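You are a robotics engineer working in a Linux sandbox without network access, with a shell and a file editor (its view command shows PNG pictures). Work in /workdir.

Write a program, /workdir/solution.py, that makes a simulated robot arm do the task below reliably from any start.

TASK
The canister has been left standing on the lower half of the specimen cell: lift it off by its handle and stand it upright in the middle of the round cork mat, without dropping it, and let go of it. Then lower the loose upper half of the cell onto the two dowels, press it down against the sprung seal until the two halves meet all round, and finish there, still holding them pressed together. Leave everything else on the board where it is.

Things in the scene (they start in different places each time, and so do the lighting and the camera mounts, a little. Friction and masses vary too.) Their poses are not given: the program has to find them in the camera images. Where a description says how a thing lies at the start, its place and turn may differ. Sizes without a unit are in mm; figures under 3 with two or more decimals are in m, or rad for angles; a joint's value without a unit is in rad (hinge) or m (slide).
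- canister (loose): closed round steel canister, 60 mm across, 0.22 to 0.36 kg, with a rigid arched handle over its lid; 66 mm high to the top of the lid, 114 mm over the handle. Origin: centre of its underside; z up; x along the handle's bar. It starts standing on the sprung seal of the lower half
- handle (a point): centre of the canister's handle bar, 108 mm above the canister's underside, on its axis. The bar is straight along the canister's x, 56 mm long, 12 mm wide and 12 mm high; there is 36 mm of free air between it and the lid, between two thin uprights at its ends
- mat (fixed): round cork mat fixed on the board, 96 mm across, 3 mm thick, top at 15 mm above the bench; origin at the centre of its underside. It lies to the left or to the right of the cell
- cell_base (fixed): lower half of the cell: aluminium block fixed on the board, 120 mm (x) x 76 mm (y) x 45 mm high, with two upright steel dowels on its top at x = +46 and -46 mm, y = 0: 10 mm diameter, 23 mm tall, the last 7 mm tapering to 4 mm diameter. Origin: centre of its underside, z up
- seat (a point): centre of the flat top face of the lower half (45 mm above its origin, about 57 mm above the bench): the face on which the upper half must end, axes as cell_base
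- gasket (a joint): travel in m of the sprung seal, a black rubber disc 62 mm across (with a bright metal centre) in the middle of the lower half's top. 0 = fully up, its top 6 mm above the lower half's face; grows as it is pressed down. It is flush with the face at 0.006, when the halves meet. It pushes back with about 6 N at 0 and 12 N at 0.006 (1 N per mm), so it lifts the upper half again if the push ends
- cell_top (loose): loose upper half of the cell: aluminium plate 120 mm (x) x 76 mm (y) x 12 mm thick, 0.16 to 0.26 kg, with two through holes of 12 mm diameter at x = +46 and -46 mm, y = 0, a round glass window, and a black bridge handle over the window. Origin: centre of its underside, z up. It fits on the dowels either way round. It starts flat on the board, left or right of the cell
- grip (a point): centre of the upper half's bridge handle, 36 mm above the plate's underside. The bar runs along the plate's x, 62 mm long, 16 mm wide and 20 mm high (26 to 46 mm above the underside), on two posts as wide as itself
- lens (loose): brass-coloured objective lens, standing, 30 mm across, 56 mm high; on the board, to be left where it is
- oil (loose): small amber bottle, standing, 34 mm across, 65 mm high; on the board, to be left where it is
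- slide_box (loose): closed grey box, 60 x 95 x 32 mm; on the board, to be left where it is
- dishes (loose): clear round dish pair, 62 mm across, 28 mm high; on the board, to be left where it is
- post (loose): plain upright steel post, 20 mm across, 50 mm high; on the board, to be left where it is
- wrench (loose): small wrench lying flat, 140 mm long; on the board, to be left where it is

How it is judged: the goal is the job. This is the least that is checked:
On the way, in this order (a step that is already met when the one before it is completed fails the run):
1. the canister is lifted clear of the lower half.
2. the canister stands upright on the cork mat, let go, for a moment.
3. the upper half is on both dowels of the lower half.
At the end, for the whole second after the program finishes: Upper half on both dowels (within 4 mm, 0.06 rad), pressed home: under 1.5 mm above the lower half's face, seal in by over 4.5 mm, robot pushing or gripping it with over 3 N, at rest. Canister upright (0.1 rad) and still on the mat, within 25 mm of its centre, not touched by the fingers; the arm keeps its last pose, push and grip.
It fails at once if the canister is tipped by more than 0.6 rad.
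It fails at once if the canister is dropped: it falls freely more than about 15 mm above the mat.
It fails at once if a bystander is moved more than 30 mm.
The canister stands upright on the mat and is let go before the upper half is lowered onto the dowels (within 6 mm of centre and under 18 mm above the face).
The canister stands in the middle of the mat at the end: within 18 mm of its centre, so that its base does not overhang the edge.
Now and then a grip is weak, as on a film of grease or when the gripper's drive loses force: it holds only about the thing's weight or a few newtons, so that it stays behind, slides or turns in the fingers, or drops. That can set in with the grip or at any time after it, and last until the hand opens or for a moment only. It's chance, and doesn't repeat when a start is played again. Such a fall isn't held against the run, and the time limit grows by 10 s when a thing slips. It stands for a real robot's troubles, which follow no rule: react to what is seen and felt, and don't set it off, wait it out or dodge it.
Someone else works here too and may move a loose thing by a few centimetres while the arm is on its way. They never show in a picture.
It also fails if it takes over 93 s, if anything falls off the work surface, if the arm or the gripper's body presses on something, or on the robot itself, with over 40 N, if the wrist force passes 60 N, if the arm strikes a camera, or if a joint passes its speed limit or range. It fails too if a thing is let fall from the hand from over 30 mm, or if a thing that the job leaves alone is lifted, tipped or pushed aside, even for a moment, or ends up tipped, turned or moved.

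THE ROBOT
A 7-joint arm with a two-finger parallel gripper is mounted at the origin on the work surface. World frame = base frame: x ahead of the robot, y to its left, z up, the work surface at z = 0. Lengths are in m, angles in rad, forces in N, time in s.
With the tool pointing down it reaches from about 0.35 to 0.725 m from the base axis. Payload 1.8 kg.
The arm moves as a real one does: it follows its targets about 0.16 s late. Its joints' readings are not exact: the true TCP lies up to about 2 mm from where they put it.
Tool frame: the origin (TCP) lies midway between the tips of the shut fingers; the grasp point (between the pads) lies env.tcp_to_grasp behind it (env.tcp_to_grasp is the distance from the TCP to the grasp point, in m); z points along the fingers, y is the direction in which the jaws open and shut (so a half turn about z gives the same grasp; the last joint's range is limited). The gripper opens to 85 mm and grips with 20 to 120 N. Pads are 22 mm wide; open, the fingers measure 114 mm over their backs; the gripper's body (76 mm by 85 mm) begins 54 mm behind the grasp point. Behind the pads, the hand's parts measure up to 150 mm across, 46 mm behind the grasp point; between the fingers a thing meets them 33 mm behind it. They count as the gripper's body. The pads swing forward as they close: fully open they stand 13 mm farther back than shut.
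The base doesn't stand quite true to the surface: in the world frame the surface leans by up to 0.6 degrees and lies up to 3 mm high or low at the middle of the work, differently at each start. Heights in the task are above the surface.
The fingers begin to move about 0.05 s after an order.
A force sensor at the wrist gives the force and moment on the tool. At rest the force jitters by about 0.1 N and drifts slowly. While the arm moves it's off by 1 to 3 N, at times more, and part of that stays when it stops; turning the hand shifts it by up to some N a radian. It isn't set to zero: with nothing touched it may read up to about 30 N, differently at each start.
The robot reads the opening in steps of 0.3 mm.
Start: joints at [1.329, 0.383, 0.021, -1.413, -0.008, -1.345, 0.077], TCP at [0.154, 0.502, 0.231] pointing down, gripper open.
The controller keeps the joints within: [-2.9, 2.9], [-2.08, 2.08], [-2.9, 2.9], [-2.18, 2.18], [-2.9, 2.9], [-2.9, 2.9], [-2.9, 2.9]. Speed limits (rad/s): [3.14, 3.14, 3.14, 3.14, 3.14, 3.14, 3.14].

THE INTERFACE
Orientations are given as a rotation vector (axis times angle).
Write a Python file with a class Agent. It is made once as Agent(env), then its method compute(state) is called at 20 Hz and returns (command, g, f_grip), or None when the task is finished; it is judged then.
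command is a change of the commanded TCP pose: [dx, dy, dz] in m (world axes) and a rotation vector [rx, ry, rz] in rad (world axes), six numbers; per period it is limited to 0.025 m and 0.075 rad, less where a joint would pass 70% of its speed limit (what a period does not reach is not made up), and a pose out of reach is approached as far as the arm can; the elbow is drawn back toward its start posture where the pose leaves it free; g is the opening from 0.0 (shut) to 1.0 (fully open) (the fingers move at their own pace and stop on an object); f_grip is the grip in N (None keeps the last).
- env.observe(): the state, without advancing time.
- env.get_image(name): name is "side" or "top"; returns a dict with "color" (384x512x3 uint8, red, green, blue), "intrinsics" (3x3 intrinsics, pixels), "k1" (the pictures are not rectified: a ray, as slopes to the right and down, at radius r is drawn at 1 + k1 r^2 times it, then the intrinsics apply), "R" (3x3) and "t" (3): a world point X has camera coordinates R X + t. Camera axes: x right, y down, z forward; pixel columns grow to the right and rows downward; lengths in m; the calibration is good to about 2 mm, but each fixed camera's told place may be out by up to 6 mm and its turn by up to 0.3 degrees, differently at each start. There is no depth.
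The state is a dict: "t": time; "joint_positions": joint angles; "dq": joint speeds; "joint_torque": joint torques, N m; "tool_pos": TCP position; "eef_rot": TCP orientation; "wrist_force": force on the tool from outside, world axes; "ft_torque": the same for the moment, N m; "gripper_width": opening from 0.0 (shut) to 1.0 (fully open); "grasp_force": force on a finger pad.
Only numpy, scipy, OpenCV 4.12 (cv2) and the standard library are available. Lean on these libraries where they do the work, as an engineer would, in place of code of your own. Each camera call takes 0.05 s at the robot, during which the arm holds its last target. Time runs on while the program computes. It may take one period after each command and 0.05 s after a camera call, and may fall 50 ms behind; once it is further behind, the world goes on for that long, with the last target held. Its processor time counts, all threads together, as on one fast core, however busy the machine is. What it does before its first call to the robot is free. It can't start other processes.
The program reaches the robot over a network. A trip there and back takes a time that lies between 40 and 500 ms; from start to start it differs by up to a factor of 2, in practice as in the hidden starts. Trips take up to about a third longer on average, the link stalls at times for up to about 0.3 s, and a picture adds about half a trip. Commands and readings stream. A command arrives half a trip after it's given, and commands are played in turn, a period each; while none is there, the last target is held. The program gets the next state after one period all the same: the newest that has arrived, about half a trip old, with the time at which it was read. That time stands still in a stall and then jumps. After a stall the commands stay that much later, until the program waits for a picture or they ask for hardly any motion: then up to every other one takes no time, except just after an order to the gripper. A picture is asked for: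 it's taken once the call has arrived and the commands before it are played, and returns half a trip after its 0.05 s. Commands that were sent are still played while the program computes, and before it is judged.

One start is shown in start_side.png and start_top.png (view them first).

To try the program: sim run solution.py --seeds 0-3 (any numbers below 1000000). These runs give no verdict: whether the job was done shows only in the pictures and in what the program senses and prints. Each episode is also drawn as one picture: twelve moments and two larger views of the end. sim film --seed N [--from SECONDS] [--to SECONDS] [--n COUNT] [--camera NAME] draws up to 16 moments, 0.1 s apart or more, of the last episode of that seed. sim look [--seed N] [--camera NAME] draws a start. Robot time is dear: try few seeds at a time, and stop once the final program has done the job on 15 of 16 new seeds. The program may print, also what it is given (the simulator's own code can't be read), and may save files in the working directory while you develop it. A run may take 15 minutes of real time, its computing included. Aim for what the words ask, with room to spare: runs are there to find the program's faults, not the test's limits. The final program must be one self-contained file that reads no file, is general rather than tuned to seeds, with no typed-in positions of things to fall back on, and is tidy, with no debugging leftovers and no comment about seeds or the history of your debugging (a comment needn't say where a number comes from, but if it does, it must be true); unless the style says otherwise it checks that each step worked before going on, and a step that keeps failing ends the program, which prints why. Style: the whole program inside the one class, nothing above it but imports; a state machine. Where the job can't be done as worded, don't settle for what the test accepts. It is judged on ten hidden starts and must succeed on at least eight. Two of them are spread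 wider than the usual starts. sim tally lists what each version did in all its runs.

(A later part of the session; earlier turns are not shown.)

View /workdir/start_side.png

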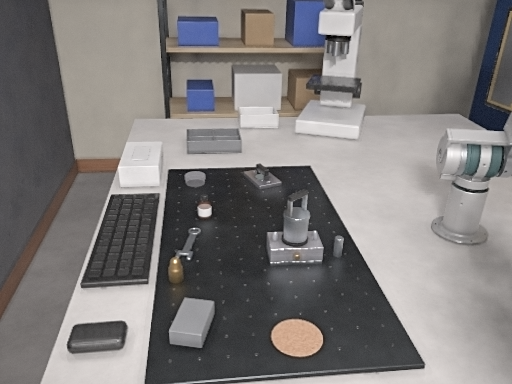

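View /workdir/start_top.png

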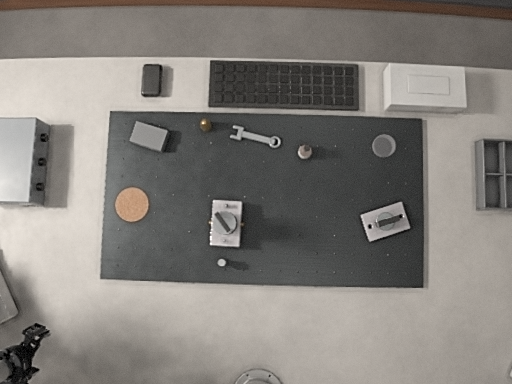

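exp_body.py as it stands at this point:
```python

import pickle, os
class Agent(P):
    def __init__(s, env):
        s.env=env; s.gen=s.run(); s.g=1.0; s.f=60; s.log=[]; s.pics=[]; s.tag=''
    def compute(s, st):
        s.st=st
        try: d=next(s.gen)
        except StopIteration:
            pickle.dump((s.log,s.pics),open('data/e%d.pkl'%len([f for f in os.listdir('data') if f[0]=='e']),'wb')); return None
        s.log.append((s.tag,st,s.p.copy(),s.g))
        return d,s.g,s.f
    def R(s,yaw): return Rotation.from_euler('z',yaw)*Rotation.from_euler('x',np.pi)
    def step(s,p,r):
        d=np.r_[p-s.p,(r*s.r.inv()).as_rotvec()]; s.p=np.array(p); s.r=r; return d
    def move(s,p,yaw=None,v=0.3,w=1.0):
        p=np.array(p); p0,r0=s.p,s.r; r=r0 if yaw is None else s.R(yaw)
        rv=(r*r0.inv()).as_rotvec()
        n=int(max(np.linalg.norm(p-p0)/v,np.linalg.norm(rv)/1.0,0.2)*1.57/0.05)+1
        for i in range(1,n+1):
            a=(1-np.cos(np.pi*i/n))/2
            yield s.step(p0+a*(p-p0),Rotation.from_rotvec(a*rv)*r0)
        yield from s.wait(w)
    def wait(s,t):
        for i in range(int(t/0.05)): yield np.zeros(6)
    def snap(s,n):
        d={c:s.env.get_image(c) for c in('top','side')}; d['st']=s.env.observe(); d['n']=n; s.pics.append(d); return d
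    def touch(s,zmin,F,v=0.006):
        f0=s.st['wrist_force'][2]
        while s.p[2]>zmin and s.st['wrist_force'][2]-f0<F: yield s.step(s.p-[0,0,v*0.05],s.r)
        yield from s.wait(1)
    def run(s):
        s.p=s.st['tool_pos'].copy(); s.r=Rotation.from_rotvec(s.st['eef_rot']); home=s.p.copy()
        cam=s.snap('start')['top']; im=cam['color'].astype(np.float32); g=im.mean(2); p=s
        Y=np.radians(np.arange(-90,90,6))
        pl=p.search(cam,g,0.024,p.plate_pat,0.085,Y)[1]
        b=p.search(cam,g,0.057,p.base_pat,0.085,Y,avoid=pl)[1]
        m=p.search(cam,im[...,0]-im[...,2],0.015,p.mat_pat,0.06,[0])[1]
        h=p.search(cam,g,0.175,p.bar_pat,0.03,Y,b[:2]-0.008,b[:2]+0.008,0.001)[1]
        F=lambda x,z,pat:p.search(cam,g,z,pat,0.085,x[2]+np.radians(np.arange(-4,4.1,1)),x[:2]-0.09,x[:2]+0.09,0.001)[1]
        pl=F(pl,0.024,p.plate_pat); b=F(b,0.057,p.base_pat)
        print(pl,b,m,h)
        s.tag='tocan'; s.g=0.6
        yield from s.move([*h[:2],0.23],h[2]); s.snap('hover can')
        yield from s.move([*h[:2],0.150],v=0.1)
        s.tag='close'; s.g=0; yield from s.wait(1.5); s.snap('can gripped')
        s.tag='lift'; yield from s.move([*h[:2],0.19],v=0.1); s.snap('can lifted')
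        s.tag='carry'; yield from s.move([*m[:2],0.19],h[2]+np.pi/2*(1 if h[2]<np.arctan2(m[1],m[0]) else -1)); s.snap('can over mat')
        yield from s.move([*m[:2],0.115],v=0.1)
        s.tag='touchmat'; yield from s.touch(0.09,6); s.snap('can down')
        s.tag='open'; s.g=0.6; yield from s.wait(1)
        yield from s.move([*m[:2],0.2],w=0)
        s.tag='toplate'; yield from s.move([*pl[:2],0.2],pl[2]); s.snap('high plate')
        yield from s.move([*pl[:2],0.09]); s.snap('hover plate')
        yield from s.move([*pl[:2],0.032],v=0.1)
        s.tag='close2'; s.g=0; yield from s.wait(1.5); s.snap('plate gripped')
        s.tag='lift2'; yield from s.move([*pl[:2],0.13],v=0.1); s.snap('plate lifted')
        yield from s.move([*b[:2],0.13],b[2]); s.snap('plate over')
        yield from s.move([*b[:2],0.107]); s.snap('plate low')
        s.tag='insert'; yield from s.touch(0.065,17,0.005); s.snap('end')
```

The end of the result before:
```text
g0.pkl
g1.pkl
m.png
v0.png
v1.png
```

```bash
cd /workdir; python3 - <<'E'
s=open('exp_body.py').read()
s=s.replace("s.pics.append(d); return d","pickle.dump((s.log,d),open('data/e_%02d.pkl'%len(s.pics),'wb')); s.log=[]; s.pics.append(0); return d")
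s=s.replace("pickle.dump((s.log,s.pics),open('data/e%d.pkl'%len([f for f in os.listdir('data') if f[0]=='e']),'wb')); ","")
s=s.replace("""[*m[:2],0.2],w=0)
""","""[*m[:2],0.2],w=0.5)
        cam=s.snap('relook')['top']; g=cam['color'].astype(np.float32).mean(2)
        pl=F(p.search(cam,g,0.024,p.plate_pat,0.085,Y)[1],0.024,p.plate_pat); print(pl)
""")
open('exp_body.py','w').write(s)
E
cat per.py exp_body.py > exp.py; sim run exp.py --seeds 3
cat > pl.py <<'E'
import pickle,glob,numpy as np,cv2
import matplotlib; matplotlib.use('Agg'); import matplotlib.pyplot as plt
L=[];Pi=[]
for f in sorted(glob.glob('data/e_*.pkl')):
    l,d=pickle.load(open(f,'rb')); L+=l; Pi.append(d)
t=[x[1]['t'] for x in L]
fig,a=plt.subplots(5,figsize=(20,14),sharex=True)
a[0].plot(t,[x[1]['tool_pos'] for x in L]);a[1].plot(t,[1000*(x[1]['tool_pos']-x[2]) for x in L]);a[1].set_ylim(-5,5)
a[2].plot(t,[x[1]['wrist_force']-L[0][1]['wrist_force'] for x in L]);a[3].plot(t,[x[1]['ft_torque'] for x in L]);a[4].plot(t,[(x[1]['gripper_width']*85,x[1]['grasp_force']) for x in L])
for d in Pi: a[0].text(d['st']['t'],0,d['n'],rotation=90)
for x in a:x.grid()
plt.tight_layout();plt.savefig('data/pl.png')
E
python3 pl.py
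```

```text
seed 3: ran (57.23 s, 0.86 s of it while the program computed)
  peaks (forces smoothed over 0.04 s; joint_speed as a share of its limit): {'wrist_N': 27.42, 'joint_speed': 0.56}; upsets: ['cell_top was moved 25 mm at 7.4 s']
  printed:
    [ 0.511      -0.267       0.01745329] [ 0.512      -0.021       0.06981317] [0.533 0.236 0.   ] [ 0.507      -0.024      -0.31415927]
    [ 0.498      -0.245       0.01745329]
seed 3 drawn, picture: /workdir/pics/film_4_3.png
1 run
Traceback (most recent call last):
  File "/workdir/pl.py", line 2, in <module>
    import matplotlib; matplotlib.use('Agg'); import matplotlib.pyplot as plt
    ^^^^^^^^^^^^^^^^^
ModuleNotFoundError: No module named 'matplotlib'
```

```bash
cd /workdir; cat > pl.py <<'E'
import pickle,glob,numpy as np,cv2
def plot(t,rows,fn,marks=(),W=1900,H=260):
    t=np.array(t); out=[]
    X=lambda t_:(60+(np.asarray(t_)-t[0])/(t[-1]-t[0])*(W-70))
    for name,y,lim in rows:
        y=np.array(y).reshape(len(t),-1); lo,hi=lim or (y.min(),y.max()); im=np.full((H,W,3),255,np.uint8)
        Y=lambda v:H-10-(np.clip(v,lo,hi)-lo)/(hi-lo)*(H-20)
        for v in np.linspace(lo,hi,11): cv2.line(im,(60,int(Y(v))),(W,int(Y(v))),(225,)*3); cv2.putText(im,f'{v:.3g}',(0,int(Y(v))+4),0,0.4,(0,0,0))
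        for s in range(int(t[0])+1,int(t[-1])+1): cv2.line(im,(int(X(s)),0),(int(X(s)),H),(235,)*3); cv2.putText(im,str(s),(int(X(s)),H-1),0,0.35,(0,0,0))
        for k in range(y.shape[1]): cv2.polylines(im,[np.int32(np.c_[X(t),Y(y[:,k])]*16)],False,[(0,0,255),(0,160,0),(255,0,0)][k],1,cv2.LINE_AA,4)
        cv2.putText(im,name,(70,15),0,0.5,(0,0,0)); out.append(im)
    for i,(tt,n) in enumerate(marks): cv2.putText(out[0],n,(int(X(tt)),30+i%5*14),0,0.4,(0,0,0))
    cv2.imwrite(fn,np.vstack(out))
def plotlog(L,fn='data/pl.png'):
    plot([x[1]['t'] for x in L],[('pos',[x[1]['tool_pos'] for x in L],None),('err',[1000*(x[1]['tool_pos']-x[2]) for x in L],(-5,5)),('F',[x[1]['wrist_force']-L[0][1]['wrist_force'] for x in L],None),('M',[x[1]['ft_torque'] for x in L],None),('grip',[(x[1]['gripper_width']*85,x[1]['grasp_force']) for x in L],None)],fn,[(L[i][1]['t'],L[i][0]) for i in range(1,len(L)) if L[i][0]!=L[i-1][0]])
if __name__=='__main__':
    L=[];Pi=[]
    for f in sorted(glob.glob('data/e_*.pkl')):
        l,d=pickle.load(open(f,'rb')); L+=l; Pi.append(d)
    plotlog(L)
    I=[]
    for d in Pi[-8:]:
        I.append(np.hstack([d['top']['color'][140:280,220:420],d['side']['color'][130:270,190:350]]))
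    cv2.imwrite('data/m.png',cv2.resize(np.vstack([np.hstack(I[i:i+2]) for i in range(0,8,2)])[...,::-1],None,fx=2.7,fy=2.7,interpolation=cv2.INTER_CUBIC))
E
python3 pl.py
```

View /workdir/data/pl.png

View /workdir/data/m.png

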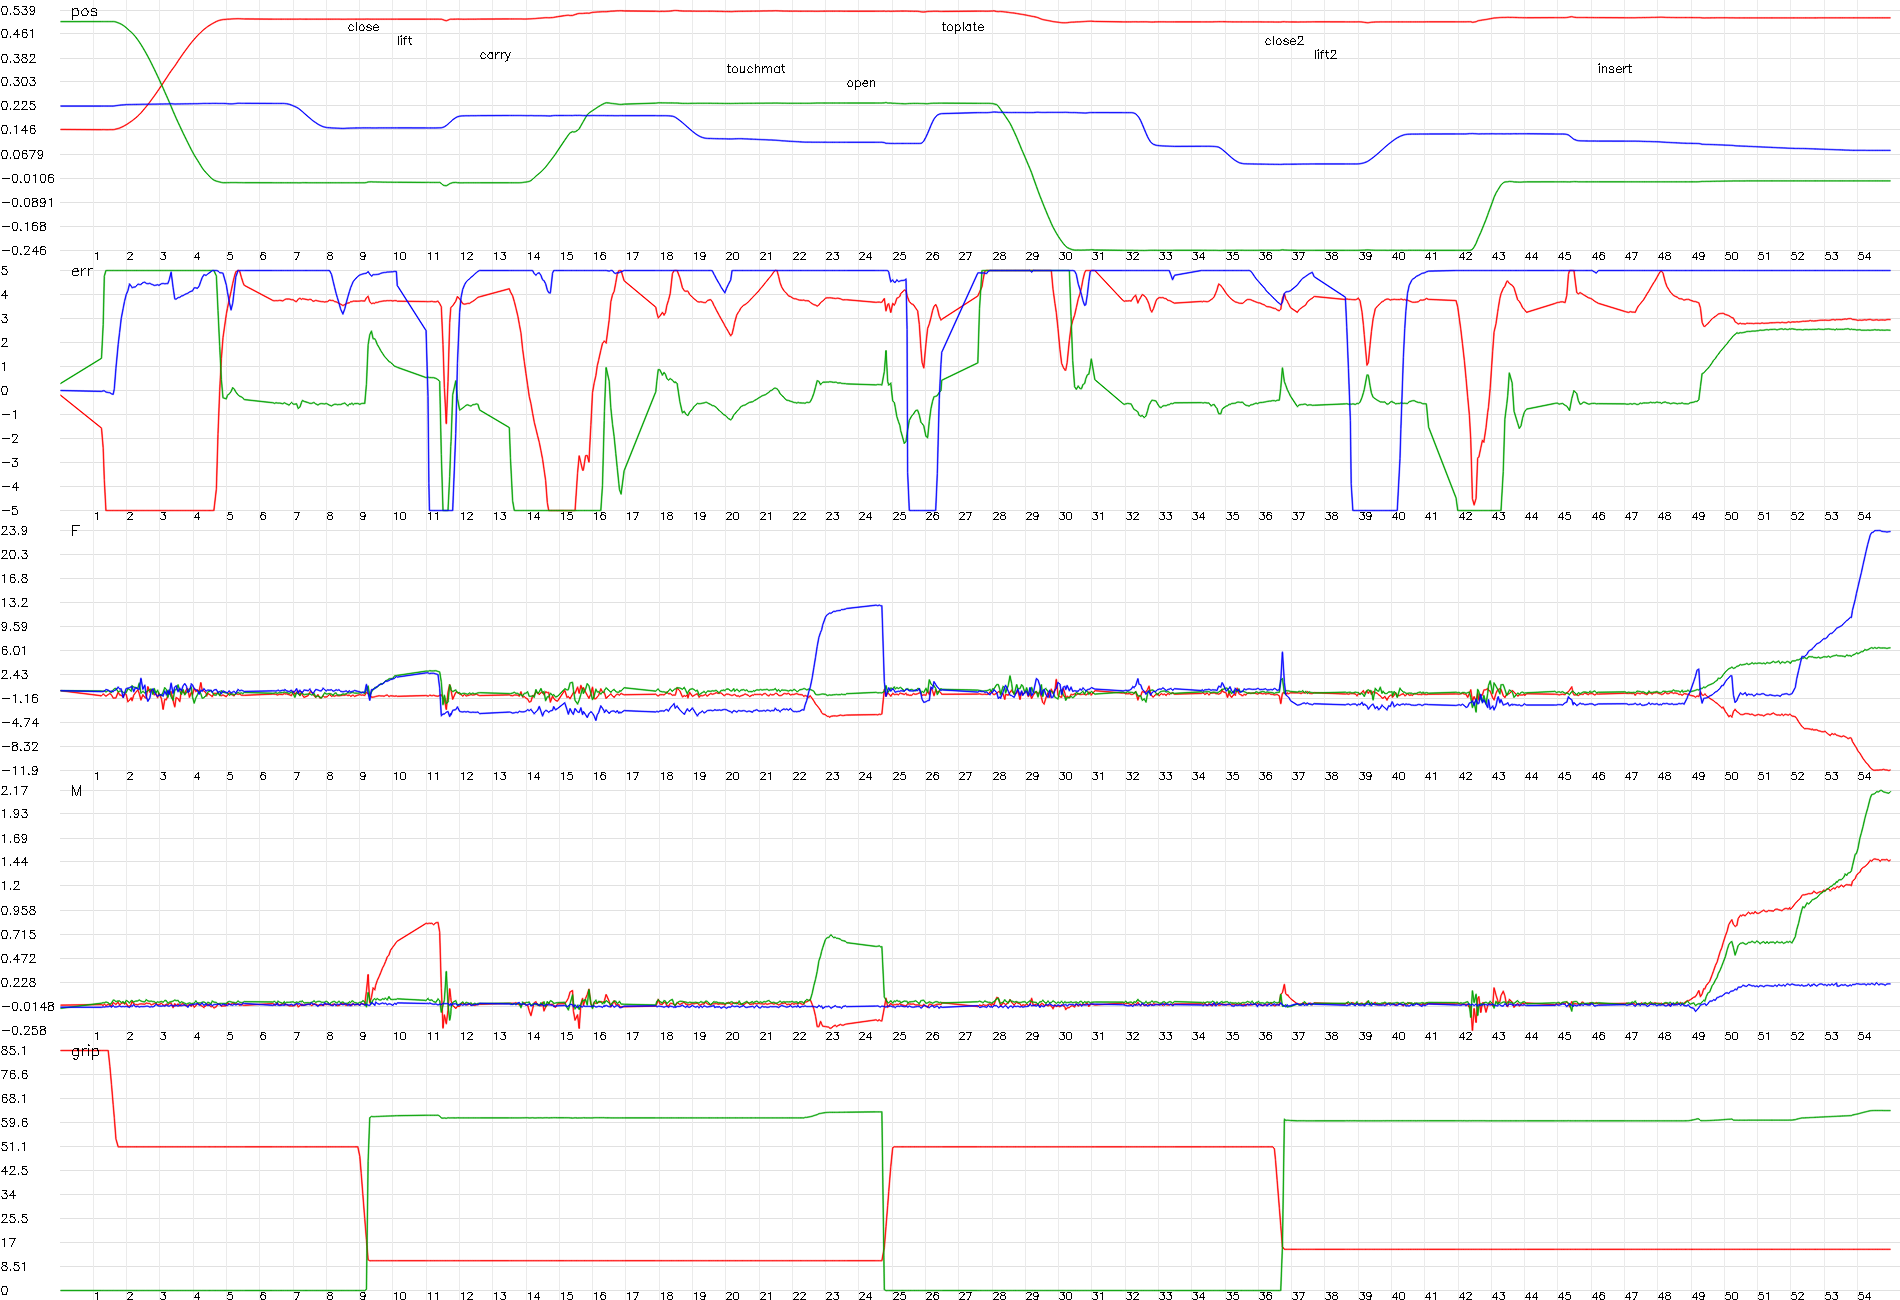

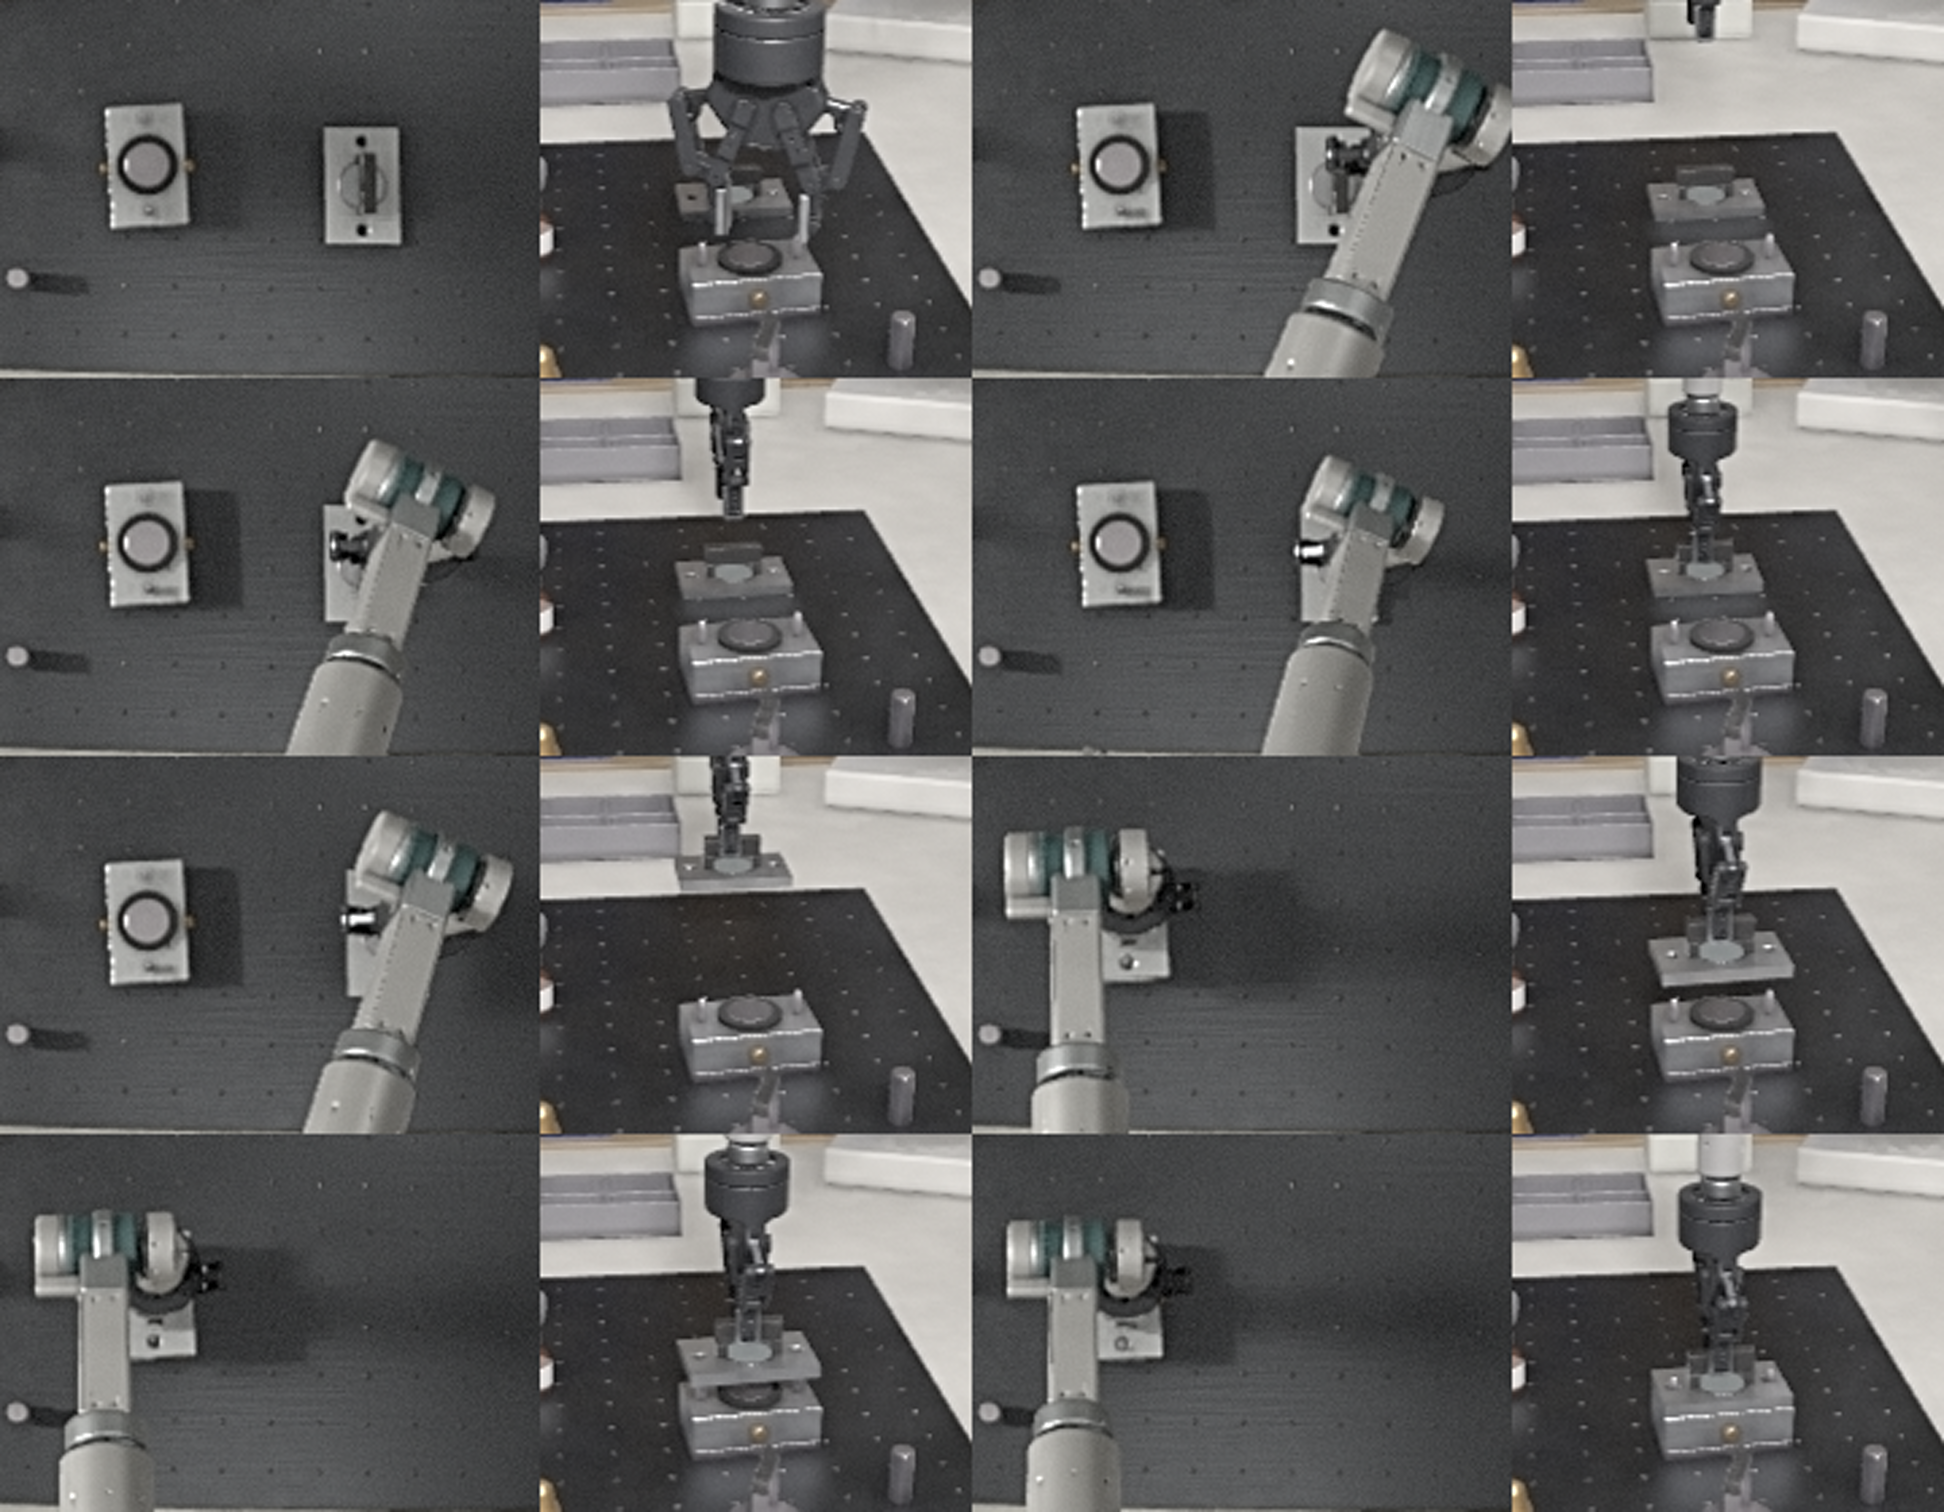

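```bash
cd /workdir; cat > t2.py <<'E'
import pickle,glob,numpy as np
from scipy.spatial.transform import Rotation as R
np.set_printoptions(precision=2,suppress=True,linewidth=200)
L=[];Pi=[]
for f in sorted(glob.glob('data/e_*.pkl')):
    l,d=pickle.load(open(f,'rb')); L+=l; Pi.append(d)
F0=L[0][1]['wrist_force'];M0=L[0][1]['ft_torque']
for i,(tag,s,p,g) in enumerate(L):
    t=s['t']
    if t<1.9 or 8.9<t<9.5 or 10.9<t<12.3 or (21.5<t<26.5 or t>47.5 or 4.4<t<7) and i%3==0:
        r=R.from_rotvec(s['eef_rot']).as_matrix()
        print(f'{t:.2f}',tag,p*1e3,(s['tool_pos']-p)*1e3,np.degrees([r[0,2],r[1,2],np.arctan2(r[1,0],r[0,0])]),s['wrist_force']-F0,s['ft_torque']-M0,round(s['gripper_width']*85,1))
for d in Pi: print(d['n'],d['st']['joint_positions'])
E
python3 t2.py
```

```text
0.00 tocan [150.   502.3  226.39] [-0.2   0.29 -0.  ] [-0.72 -0.24 72.94] [0. 0. 0.] [0. 0. 0.] 85.1
1.23 tocan [150.59 501.43 226.4 ] [-1.57  1.34 -0.04] [-0.84 -0.2  72.93] [-0.76 -0.04 -0.13] [ 0.01  0.05 -0.  ] 85.1
1.28 tocan [151.57 499.99 226.41] [-2.4   2.75 -0.02] [-0.82 -0.21 72.94] [-0.5  -0.08 -0.11] [-0.    0.06  0.  ] 85.1
1.32 tocan [152.94 497.97 226.42] [-3.72  4.76 -0.02] [-0.81 -0.21 72.94] [-0.63 -0.03 -0.07] [0.01 0.06 0.  ] 85.1
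1.37 tocan [154.69 495.39 226.44] [-5.63  7.37 -0.06] [-0.84 -0.21 72.94] [-0.79 -0.17  0.18] [-0.    0.06  0.  ] 85.1
1.43 tocan [156.83 492.24 226.46] [-7.74 10.52 -0.09] [-0.83 -0.21 72.94] [-0.58  0.02  0.07] [0.01 0.06 0.01] 85.1
1.48 tocan [159.34 488.53 226.49] [-10.11  14.18  -0.09] [-0.81 -0.21 72.94] [-0.42 -0.11 -0.1 ] [-0.    0.04  0.01] 79.5
1.53 tocan [162.22 484.28 226.52] [-13.1   18.47  -0.14] [-0.83 -0.21 72.94] [-0.62 -0.26 -0.06] [-0.01  0.05  0.  ] 73.0
1.58 tocan [165.47 479.49 226.55] [-16.34  23.25  -0.16] [-0.82 -0.2  72.93] [-1.1   0.1  -0.13] [0.03 0.08 0.02] 65.8
1.62 tocan [169.08 474.17 226.58] [-19.5   28.34   0.07] [-0.76 -0.2  72.89] [-1.09  0.3   0.04] [0.02 0.08 0.  ] 61.2
1.67 tocan [173.04 468.34 226.62] [-22.04  32.97   0.93] [-0.56 -0.19 72.76] [-1.07  0.35  0.13] [0.01 0.07 0.  ] 53.7
1.73 tocan [177.34 462.   226.67] [-24.51  36.76   1.92] [-0.45 -0.15 72.37] [-0.18 -0.17  0.54] [0.03 0.07 0.01] 50.9
1.77 tocan [181.97 455.17 226.71] [-27.55  41.57   2.41] [-0.36 -0.13 72.06] [-0.63 -0.08  0.26] [0.   0.07 0.01] 50.9
1.82 tocan [186.92 447.87 226.76] [-30.24  46.3    3.  ] [-0.25 -0.08 71.63] [-0.67 -0.03  0.27] [0.02 0.06 0.01] 50.9
1.88 tocan [192.19 440.11 226.82] [-32.58  50.2    3.43] [-0.17 -0.07 70.99] [-0.99 -0.23 -1.02] [0.02 0.07 0.01] 50.9
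4.42 tocan [507. -24. 230.] [-20.43  25.99   4.86] [  0.25  -0.69 -13.09] [-0.39 -0.19  0.09] [0.01 0.06 0.02] 50.9
4.61 tocan [507. -24. 230.] [-8.31  8.21  5.16] [  0.23  -0.79 -16.09] [-0.4  -0.63  0.09] [-0.03  0.06  0.03] 50.9
4.78 tocan [507. -24. 230.] [-0.01  1.85  4.91] [  0.24  -0.62 -17.54] [-0.62 -0.74 -0.11] [0.01 0.05 0.03] 50.9
4.88 tocan [507. -24. 230.] [ 2.21 -0.31  4.89] [  0.23  -0.69 -17.87] [-0.65 -0.24 -0.03] [-0.01  0.05  0.03] 50.9
5.08 tocan [507. -24. 230.] [ 3.82 -0.14  3.67] [  0.09  -0.72 -17.94] [-0.34 -0.67 -0.04] [0.01 0.07 0.03] 50.9
5.22 tocan [507. -24. 230.] [4.71 0.06 4.13] [  0.14  -0.75 -17.89] [-0.75 -0.6  -0.12] [0.02 0.06 0.03] 50.9
5.38 tocan [507. -24. 230.] [ 4.97 -0.24  5.47] [  0.29  -0.75 -17.91] [-0.5  -0.39 -0.01] [-0.    0.06  0.03] 50.9
5.52 tocan [507.   -24.   229.71] [ 4.38 -0.38  5.54] [  0.26  -0.73 -17.93] [-0.69 -0.25 -0.11] [-0.    0.07  0.04] 50.9
6.47 tocan [507.   -24.   225.42] [ 3.74 -0.52  9.47] [  0.22  -0.73 -17.94] [-0.53 -0.28 -0.04] [0.01 0.06 0.02] 50.9
6.58 tocan [507.   -24.   216.52] [ 3.75 -0.53 18.37] [  0.22  -0.73 -17.94] [-0.54 -0.31 -0.04] [0.   0.06 0.02] 50.9
6.74 tocan [507.   -24.   204.18] [ 3.79 -0.52 30.38] [  0.23  -0.73 -17.94] [-0.47 -0.23  0.18] [0.   0.05 0.03] 50.9
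6.94 tocan [507. -24. 190.] [ 3.78 -0.5  39.34] [  0.27  -0.72 -17.94] [-0.74 -0.21  0.06] [-0.01  0.06  0.03] 50.9
8.93 close [507. -24. 150.] [ 3.72 -0.54  4.76] [  0.21  -0.73 -17.94] [-0.67 -0.36 -0.1 ] [0.01 0.05 0.03] 50.9
8.99 close [507. -24. 150.] [ 3.72 -0.57  4.81] [  0.21  -0.73 -17.94] [-0.58 -0.33 -0.16] [0.   0.06 0.02] 47.5
9.03 close [507. -24. 150.] [ 3.74 -0.55  4.83] [  0.22  -0.73 -17.94] [-0.66 -0.26 -0.31] [0.02 0.06 0.04] 41.6
9.08 close [507. -24. 150.] [ 3.73 -0.54  4.85] [  0.22  -0.73 -17.94] [-0.64 -0.25 -0.23] [0.01 0.08 0.03] 34.2
9.14 close [507. -24. 150.] [ 3.73 -0.54  4.87] [  0.22  -0.73 -17.94] [-0.71 -0.41 -0.24] [0.01 0.07 0.02] 25.5
9.19 close [507. -24. 150.] [3.87 0.26 4.88] [  0.25  -0.58 -18.33] [-0.24  0.17  0.95] [0.14 0.02 0.03] 18.0
9.24 close [507. -24. 150.] [3.92 1.9  4.95] [  0.26  -0.41 -17.73] [-0.44  0.7  -0.36] [0.31 0.16 0.02] 10.9
9.29 close [507. -24. 150.] [3.69 2.32 4.85] [  0.19  -0.73 -17.42] [-0.61 -0.81 -1.43] [0.02 0.09 0.02] 10.6
9.34 close [507. -24. 150.] [3.62 2.47 4.77] [  0.17  -0.69 -17.47] [-0.97 -0.19  0.17] [0.08 0.04 0.05] 10.6
9.39 close [507. -24. 150.] [3.64 2.16 4.82] [  0.2   -0.61 -17.49] [-0.96  0.17  0.19] [0.18 0.09 0.04] 10.6
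9.44 close [507. -24. 150.] [3.64 2.16 4.83] [  0.19  -0.6  -17.49] [-0.91  0.46  0.31] [0.16 0.1  0.02] 10.6
9.47 close [507. -24. 150.] [3.67 2.09 4.83] [  0.2   -0.58 -17.55] [-0.86  0.41  0.53] [0.2  0.09 0.05] 10.6
10.98 lift [507.   -24.   152.29] [3.71 0.54 2.49] [  0.23  -0.54 -18.02] [-0.73  2.92  2.67] [0.83 0.08 0.04] 10.6
11.04 lift [507.   -24.   155.03] [ 3.7   0.55 -0.24] [  0.22  -0.54 -18.02] [-0.79  2.92  2.67] [0.83 0.1  0.04] 10.6
11.07 lift [507.   -24.   158.64] [ 3.7   0.54 -3.86] [  0.22  -0.54 -18.02] [-0.76  2.94  2.59] [0.83 0.09 0.03] 10.6
11.08 lift [507.   -24.   162.91] [ 3.7   0.54 -8.13] [  0.22  -0.54 -18.02] [-0.67  2.99  2.58] [0.83 0.08 0.04] 10.6
11.16 lift [507.   -24.   167.59] [  3.71   0.53 -12.8 ] [  0.23  -0.54 -18.02] [-0.74  2.96  2.6 ] [0.83 0.08 0.03] 10.6
11.21 lift [507.   -24.   172.41] [  3.7    0.53 -17.62] [  0.23  -0.54 -18.02] [-0.68  2.96  2.61] [0.82 0.07 0.03] 10.6
11.28 lift [507.   -24.   177.09] [  3.69   0.5  -22.3 ] [  0.23  -0.53 -18.03] [-0.78  2.98  2.51] [0.83 0.06 0.03] 10.6
11.34 lift [507.   -24.   181.36] [  3.72   0.46 -26.43] [  0.24  -0.54 -18.04] [-0.81  2.88  2.42] [0.84 0.09 0.02] 10.6
11.39 lift [507.   -24.   184.97] [  3.62   0.37 -29.89] [  0.24  -0.55 -18.12] [-0.7   2.8   0.36] [0.74 0.08 0.03] 10.6
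11.44 lift [507.   -24.   187.71] [  3.49  -2.66 -32.42] [  0.17  -1.1  -18.4 ] [-0.61  1.31 -3.74] [ 0.17 -0.04  0.03] 10.6
11.49 lift [507.   -24.   189.42] [  1.91  -8.07 -32.67] [ -0.07  -1.78 -18.21] [-1.06 -2.09 -3.49] [-0.23  0.03  0.04] 10.6
11.53 lift [507. -24. 190.] [  0.12  -9.65 -31.46] [ -0.31  -1.52 -18.59] [-1.33 -0.66 -3.49] [-0.1   0.08  0.04] 10.6
11.59 lift [507. -24. 190.] [ -1.38 -10.2  -27.28] [ -0.58  -1.57 -18.65] [-2.8  -1.92 -3.2 ] [-0.19  0.37  0.04] 10.6
11.64 lift [507. -24. 190.] [  0.37  -7.38 -22.72] [ -0.28  -1.21 -18.09] [-0.2  -1.67 -3.11] [-0.05  0.04  0.04] 10.6
11.69 lift [507. -24. 190.] [  2.82  -3.59 -17.94] [  0.14  -0.75 -18.07] [ 0.9   0.87 -3.86] [ 0.17 -0.12  0.02] 10.6
11.72 lift [507. -24. 190.] [  3.43  -2.33 -14.48] [  0.2   -0.84 -17.86] [ 0.24  0.48 -3.42] [ 0.08 -0.06  0.04] 10.6
11.73 lift [507. -24. 190.] [  3.47  -2.12 -13.58] [  0.2   -0.9  -17.78] [ 0.02  0.13 -3.57] [ 0.04 -0.    0.02] 10.6
11.78 lift [507. -24. 190.] [ 3.52 -0.19 -8.72] [  0.21  -0.82 -17.56] [-1.28 -0.13 -2.91] [-0.    0.06  0.03] 10.6
11.88 lift [507. -24. 190.] [ 3.72  0.4  -1.8 ] [  0.23  -0.81 -17.58] [-0.25  0.11 -2.83] [-0.03  0.08  0.03] 10.6
11.93 lift [507. -24. 190.] [ 3.92 -0.34  1.14] [  0.28  -0.85 -17.67] [-0.23 -0.32 -2.41] [-0.01  0.03  0.02] 10.6
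11.99 lift [507. -24. 190.] [ 3.81 -0.81  3.26] [  0.27  -0.82 -17.79] [-0.49 -0.31 -3.09] [-0.01  0.04  0.03] 10.6
12.03 lift [507. -24. 190.] [ 3.73 -0.78  3.87] [  0.25  -0.77 -17.85] [-0.57 -0.5  -3.14] [0.01 0.05 0.03] 10.6
12.08 lift [507. -24. 190.] [ 3.62 -0.73  4.21] [  0.22  -0.74 -17.89] [-0.78 -0.4  -3.17] [0.02 0.06 0.02] 10.6
12.14 lift [507. -24. 190.] [ 3.6  -0.67  4.41] [  0.21  -0.74 -17.9 ] [-0.57 -0.4  -3.12] [0.01 0.05 0.03] 10.6
12.18 lift [507. -24. 190.] [ 3.61 -0.62  4.52] [  0.2   -0.73 -17.91] [-0.75 -0.46 -3.17] [0.01 0.06 0.02] 10.6
12.23 lift [507. -24. 190.] [ 3.63 -0.6   4.58] [  0.2   -0.73 -17.91] [-0.72 -0.52 -3.12] [0.   0.06 0.03] 10.6
12.29 lift [507. -24. 190.] [ 3.63 -0.63  4.66] [  0.2   -0.74 -17.92] [-0.64 -0.35 -3.2 ] [0.01 0.05 0.03] 10.6
21.62 touchmat [533.  236.  105.1] [ 4.5  -0.13  8.25] [ 0.83  0.28 72.05] [-0.73 -0.13 -3.12] [0.01 0.07 0.01] 10.6
21.77 touchmat [533.  236.  104.2] [ 4.11 -0.35  7.95] [ 0.78  0.25 72.06] [-0.44  0.08 -2.82] [0.02 0.06 0.01] 10.6
21.93 touchmat [533.  236.  103.3] [ 3.91 -0.45  7.72] [ 0.75  0.24 72.06] [-0.62  0.07 -2.66] [0.01 0.07 0.01] 10.6
22.07 touchmat [533.  236.  102.4] [ 3.82 -0.5   7.73] [ 0.74  0.23 72.06] [-0.48  0.1  -3.1 ] [0.02 0.06 0.01] 10.6
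22.20 touchmat [533.  236.  101.5] [ 3.77 -0.52  7.84] [ 0.73  0.23 72.06] [-0.57  0.12 -3.08] [ 0.02  0.07 -0.  ] 10.6
22.37 touchmat [533.  236.  100.6] [ 3.74 -0.53  7.73] [ 0.73  0.22 72.06] [-0.74  0.27 -2.18] [0.03 0.07 0.01] 10.6
22.52 touchmat [533.  236.   99.7] [ 3.67 -0.48  8.55] [ 0.73  0.19 72.09] [-0.77  0.18  0.53] [0.06 0.09 0.01] 10.6
22.68 touchmat [533.  236.   99.4] [3.56 0.14 8.7 ] [ 0.84  0.06 72.03] [-1.97 -0.56  5.02] [-0.11  0.3   0.  ] 10.6
22.83 touchmat [533.  236.   99.4] [3.66 0.24 8.61] [ 0.89  0.07 71.97] [-2.92 -0.55  8.72] [-0.16  0.53  0.01] 10.6
22.98 touchmat [533.  236.   99.4] [3.84 0.35 8.62] [ 0.93  0.09 71.98] [-3.59 -0.54 11.01] [-0.22  0.7   0.01] 10.6
23.10 touchmat [533.  236.   99.4] [3.86 0.36 8.61] [ 0.94  0.1  71.98] [-3.96 -0.62 11.58] [-0.23  0.73  0.  ] 10.6
23.28 touchmat [533.  236.   99.4] [3.83 0.35 8.6 ] [ 0.95  0.1  71.98] [-3.76 -0.58 11.85] [-0.2   0.72  0.02] 10.6
23.43 touchmat [533.  236.   99.4] [3.82 0.32 8.59] [ 0.96  0.09 71.99] [-3.63 -0.59 11.99] [-0.2  0.7  0. ] 10.6
23.58 touchmat [533.  236.   99.4] [3.78 0.28 8.57] [ 0.96  0.09 71.99] [-3.65 -0.57 12.2 ] [-0.19  0.68  0.01] 10.6
24.55 open [533.  236.   99.4] [3.68 0.25 8.56] [ 0.97  0.08 72.01] [-3.6  -0.31 12.7 ] [-0.16  0.63  0.01] 10.6
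24.68 open [533.  236.   99.4] [3.68 0.23 8.56] [ 0.97  0.08 72.01] [-3.46 -0.31 12.68] [-0.16  0.62  0.01] 10.6
24.85 open [533.  236.   99.4] [3.59 0.37 5.05] [ 0.83  0.15 72.02] [-0.31 -0.27  0.05] [-0.02  0.06  0.01] 30.1
25.00 open [533.  236.   99.4] [ 3.63 -0.44  4.6 ] [ 0.73  0.18 72.  ] [-0.39  0.28  0.29] [-0.    0.05  0.  ] 50.6
25.12 open [533.  236.   99.4] [ 3.85 -1.08  4.6 ] [ 0.72  0.2  71.95] [-0.54  0.44 -0.13] [0.01 0.08 0.01] 50.9
25.24 open [533.  236.   99.4] [ 4.03 -1.67  4.57] [ 0.71  0.2  71.91] [-0.4   0.47  0.  ] [0.01 0.06 0.01] 50.9
25.43 open [533.   236.   101.44] [ 3.96 -1.81  2.55] [ 0.7   0.21 71.92] [-0.64  0.24  0.2 ] [0.01 0.07 0.01] 50.9
25.57 open [533.  236.  128.8] [  3.6   -1.05 -24.81] [ 0.7   0.22 72.  ] [-0.66  0.18 -0.03] [0.01 0.07 0.  ] 50.9
25.75 open [533.  236.  170.6] [  3.31  -0.82 -66.56] [ 0.68  0.2  72.05] [-0.45  0.34  0.01] [0.   0.06 0.01] 50.9
25.88 open [533.   236.   197.96] [  1.17  -1.38 -92.  ] [ 0.18  0.03 72.02] [-0.71 -0.1  -1.26] [-0.01  0.08 -0.  ] 50.9
26.05 open [533. 236. 200.] [  2.58  -1.97 -62.97] [ 0.32 -0.12 72.02] [-0.01 -0.25 -1.49] [-0.02  0.06  0.  ] 50.9
26.20 open [533. 236. 200.] [  3.34  -0.44 -24.87] [ 0.5   0.03 72.06] [-0.07  0.78  0.28] [-0.    0.05  0.01] 50.9
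26.34 open [533. 236. 200.] [ 3.44 -0.21 -3.46] [ 0.59  0.11 72.07] [-0.19 -0.58  0.55] [0.01 0.07 0.01] 50.9
26.48 toplate [532.97 235.54 200.  ] [2.97 0.43 1.59] [ 0.53  0.15 72.09] [-0.53  0.21  0.12] [ 0.02  0.05 -0.  ] 50.9
47.55 insert [512.   -21.   103.75] [ 3.76 -0.52  7.09] [ 0.48 -0.59  4.06] [-0.38 -0.16 -2.17] [0.01 0.05 0.03] 14.6
47.72 insert [512. -21. 103.] [ 4.14 -0.52  7.28] [ 0.53 -0.59  4.06] [-0.31 -0.07 -1.84] [0.02 0.05 0.02] 14.6
47.87 insert [512.   -21.   102.25] [ 4.5  -0.5   7.51] [ 0.57 -0.59  4.06] [-0.33 -0.21 -2.  ] [0.01 0.05 0.02] 14.6
48.02 insert [512.  -21.  101.5] [ 4.86 -0.5   7.75] [ 0.61 -0.59  4.06] [-0.42 -0.25 -2.1 ] [0.02 0.04 0.02] 14.6
48.14 insert [512.   -21.   100.75] [ 4.89 -0.5   7.66] [ 0.64 -0.59  4.06] [-0.5  -0.1  -1.92] [0.01 0.05 0.03] 14.6
48.32 insert [512. -21. 100.] [ 4.2  -0.52  7.22] [ 0.54 -0.59  4.06] [-0.43 -0.1  -2.  ] [0.   0.05 0.03] 14.6
48.45 insert [512.   -21.    99.25] [ 3.96 -0.52  7.21] [ 0.51 -0.59  4.06] [-0.39  0.12 -2.05] [0.02 0.05 0.02] 14.6
48.62 insert [512.  -21.   98.5] [ 3.84 -0.54  7.08] [ 0.49 -0.59  4.06] [-0.55 -0.07 -1.91] [0.01 0.05 0.03] 14.6
48.74 insert [512.   -21.    97.75] [ 3.79 -0.54  7.19] [ 0.49 -0.59  4.06] [-0.6 -0.2 -1.9] [0.01 0.05 0.03] 14.6
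48.89 insert [512. -21.  97.] [ 3.79 -0.56  7.47] [ 0.49 -0.6   4.06] [-0.55  0.07 -0.73] [0.04 0.07 0.02] 14.6
49.07 insert [512.   -21.    96.25] [ 3.71 -0.49  7.85] [ 0.47 -0.61  4.05] [-0.81 -0.02  1.41] [ 0.08  0.05 -0.01] 14.6
49.22 insert [512.  -21.   95.5] [ 3.65 -0.38  8.21] [ 0.46 -0.59  4.06] [-0.87  0.13  3.22] [ 0.15  0.05 -0.  ] 14.6
49.37 insert [512.   -21.    94.75] [2.68 0.74 6.39] [ 0.29 -0.44  4.47] [-0.67  0.54 -1.13] [0.17 0.08 0.03] 14.6
49.49 insert [512. -21.  94.] [2.78 0.92 6.68] [ 0.31 -0.4   4.44] [-0.94  0.77 -0.98] [0.22 0.16 0.04] 14.6
49.66 insert [512.   -21.    93.25] [3.04 1.25 6.85] [ 0.36 -0.36  4.23] [-1.45  1.14 -0.41] [0.35 0.25 0.07] 14.6
49.80 insert [512.  -21.   92.5] [3.18 1.5  7.06] [ 0.4  -0.34  4.13] [-2.07  1.87  0.07] [0.47 0.35 0.1 ] 14.6
49.95 insert [512.   -21.    91.75] [3.21 1.76 7.16] [ 0.4  -0.31  4.08] [-2.45  2.39  0.77] [0.63 0.47 0.12] 14.6
50.12 insert [512. -21.  91.] [3.12 2.05 7.07] [ 0.39 -0.27  4.04] [-3.87  3.27  1.92] [0.82 0.64 0.14] 14.6
50.26 insert [512.   -21.    90.25] [3.02 2.29 6.95] [ 0.38 -0.25  4.03] [-3.12  3.35 -0.65] [0.82 0.61 0.17] 14.6
50.40 insert [512.  -21.   89.5] [2.78 2.38 6.35] [ 0.32 -0.25  4.04] [-3.25  3.68 -0.97] [0.88 0.64 0.2 ] 14.6
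50.54 insert [512.   -21.    88.75] [2.78 2.41 6.57] [ 0.33 -0.24  4.02] [-3.56  3.88 -0.55] [0.91 0.66 0.22] 14.6
50.71 insert [512. -21.  88.] [2.8  2.46 6.49] [ 0.33 -0.24  4.02] [-3.45  3.92 -0.52] [0.94 0.67 0.23] 14.6
50.87 insert [512.   -21.    87.25] [2.78 2.47 6.44] [ 0.32 -0.25  4.02] [-3.63  4.03 -0.76] [0.93 0.67 0.22] 14.6
51.01 insert [512.  -21.   86.5] [2.8  2.49 6.51] [ 0.33 -0.25  4.01] [-3.54  4.13 -0.55] [0.93 0.67 0.21] 14.6
51.17 insert [512.   -21.    85.75] [2.8  2.51 6.45] [ 0.32 -0.26  4.01] [-3.75  4.12 -0.46] [0.96 0.67 0.21] 14.6
51.31 insert [512. -21.  85.] [2.81 2.52 6.49] [ 0.32 -0.26  4.02] [-3.49  4.14 -0.7 ] [0.96 0.66 0.22] 14.6
51.46 insert [512.   -21.    84.25] [2.82 2.55 6.49] [ 0.33 -0.26  4.03] [-3.33  4.37 -0.72] [0.95 0.67 0.21] 14.6
51.62 insert [512.  -21.   83.5] [2.83 2.55 6.45] [ 0.33 -0.27  4.03] [-3.61  4.43 -0.74] [0.97 0.67 0.23] 14.6
51.76 insert [512.   -21.    82.75] [2.83 2.54 6.5 ] [ 0.33 -0.28  4.04] [-3.69  4.25 -0.54] [0.97 0.66 0.23] 14.6
51.90 insert [512. -21.  82.] [2.86 2.54 6.55] [ 0.33 -0.28  4.05] [-3.65  4.32 -0.56] [0.97 0.67 0.23] 14.6
52.02 insert [512.   -21.    81.25] [2.85 2.57 6.73] [ 0.33 -0.28  4.05] [-3.77  4.43 -0.44] [0.99 0.66 0.23] 14.6
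52.22 insert [512.  -21.   80.5] [2.86 2.54 7.09] [ 0.34 -0.28  4.05] [-4.63  4.62  3.03] [1.07 0.86 0.22] 14.6
52.34 insert [512.   -21.    79.75] [2.88 2.52 7.78] [ 0.35 -0.29  4.06] [-5.44  4.85  5.11] [1.12 1.03 0.22] 14.6
52.52 insert [512. -21.  79.] [2.89 2.53 7.88] [ 0.36 -0.29  4.06] [-5.68  5.09  5.92] [1.13 1.06 0.23] 14.6
52.62 insert [512.   -21.    78.25] [2.9  2.54 8.19] [ 0.36 -0.29  4.06] [-5.72  5.08  6.31] [1.13 1.1  0.22] 14.6
52.82 insert [512.  -21.   77.5] [2.92 2.56 8.16] [ 0.37 -0.29  4.07] [-5.98  5.02  7.11] [1.14 1.14 0.23] 14.6
52.97 insert [512.   -21.    76.75] [2.93 2.54 8.3 ] [ 0.37 -0.3   4.07] [-6.13  5.06  7.75] [1.17 1.18 0.23] 14.6
53.11 insert [512. -21.  76.] [2.92 2.56 8.47] [ 0.37 -0.3   4.07] [-6.49  5.15  8.23] [1.18 1.21 0.23] 14.6
53.27 insert [512.   -21.    75.25] [2.96 2.55 8.58] [ 0.38 -0.3   4.07] [-6.53  5.21  8.82] [1.19 1.26 0.22] 14.6
53.38 insert [512.  -21.   74.5] [2.95 2.55 8.88] [ 0.38 -0.3   4.07] [-6.65  5.25  9.38] [1.2  1.28 0.21] 14.6
53.57 insert [512.   -21.    73.75] [2.97 2.55 8.86] [ 0.39 -0.3   4.07] [-6.75  5.15  9.98] [1.2  1.32 0.22] 14.6
53.70 insert [512. -21.  73.] [2.99 2.57 9.07] [ 0.39 -0.3   4.07] [-7.14  5.24 10.57] [1.22 1.37 0.21] 14.6
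53.83 insert [512.   -21.    72.25] [2.96 2.54 9.31] [ 0.39 -0.3   4.07] [-7.59  5.31 11.99] [1.25 1.44 0.23] 14.6
54.00 insert [512.   -21.    71.75] [2.92 2.52 9.73] [ 0.4  -0.3   4.06] [-9.    5.54 15.52] [1.33 1.62 0.24] 14.6
54.15 insert [512.   -21.    71.75] [2.93 2.51 9.7 ] [ 0.42 -0.31  4.06] [-10.12   5.84  18.78] [1.4  1.84 0.23] 14.6
54.29 insert [512.   -21.    71.75] [2.95 2.52 9.67] [ 0.43 -0.31  4.06] [-10.96   6.12  21.87] [1.43 2.03 0.23] 14.6
54.46 insert [512.   -21.    71.75] [2.93 2.52 9.64] [ 0.44 -0.31  4.06] [-11.83   6.33  23.66] [1.48 2.17 0.23] 14.6
54.62 insert [512.   -21.    71.75] [2.93 2.52 9.65] [ 0.45 -0.31  4.06] [-11.85   6.45  23.93] [1.47 2.19 0.23] 14.6
54.77 insert [512.   -21.    71.75] [2.94 2.51 9.65] [ 0.45 -0.31  4.06] [-11.75   6.39  23.76] [1.47 2.19 0.23] 14.6
54.92 insert [512.   -21.    71.75] [2.96 2.52 9.67] [ 0.45 -0.31  4.06] [-11.91   6.39  23.75] [1.46 2.18 0.24] 14.6
start [ 1.33  0.39  0.03 -1.42  0.   -1.34  0.08]
hover can [ 0.19  0.4  -0.23 -1.41  0.08 -1.34  0.27]
can gripped [ 0.08  0.42 -0.07 -1.58  0.02 -1.13  0.33]
can lifted [ 0.06  0.38 -0.04 -1.52  0.   -1.23  0.34]
can over mat [ 0.35  0.51  0.2  -1.32 -0.1  -1.31 -0.7 ]
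can down [ 0.45  0.6   0.05 -1.43 -0.04 -1.1  -0.75]
relook [ 0.44  0.52  0.06 -1.27 -0.03 -1.34 -0.76]
high plate [-0.3   0.49 -0.13 -1.34  0.06 -1.3  -0.45]
hover plate [-0.34  0.58 -0.07 -1.52  0.03 -1.04 -0.43]
plate gripped [-0.38  0.64 -0.01 -1.58  0.   -0.91 -0.41]
plate lifted [-0.39  0.52  0.01 -1.48 -0.01 -1.13 -0.4 ]
plate over [ 0.02  0.43  0.03 -1.62 -0.03 -1.08 -0.02]
plate low [ 0.03  0.46  0.01 -1.65 -0.02 -1.02 -0.02]
end [ 0.05  0.5  -0.02 -1.68  0.   -0.95 -0.04]
```

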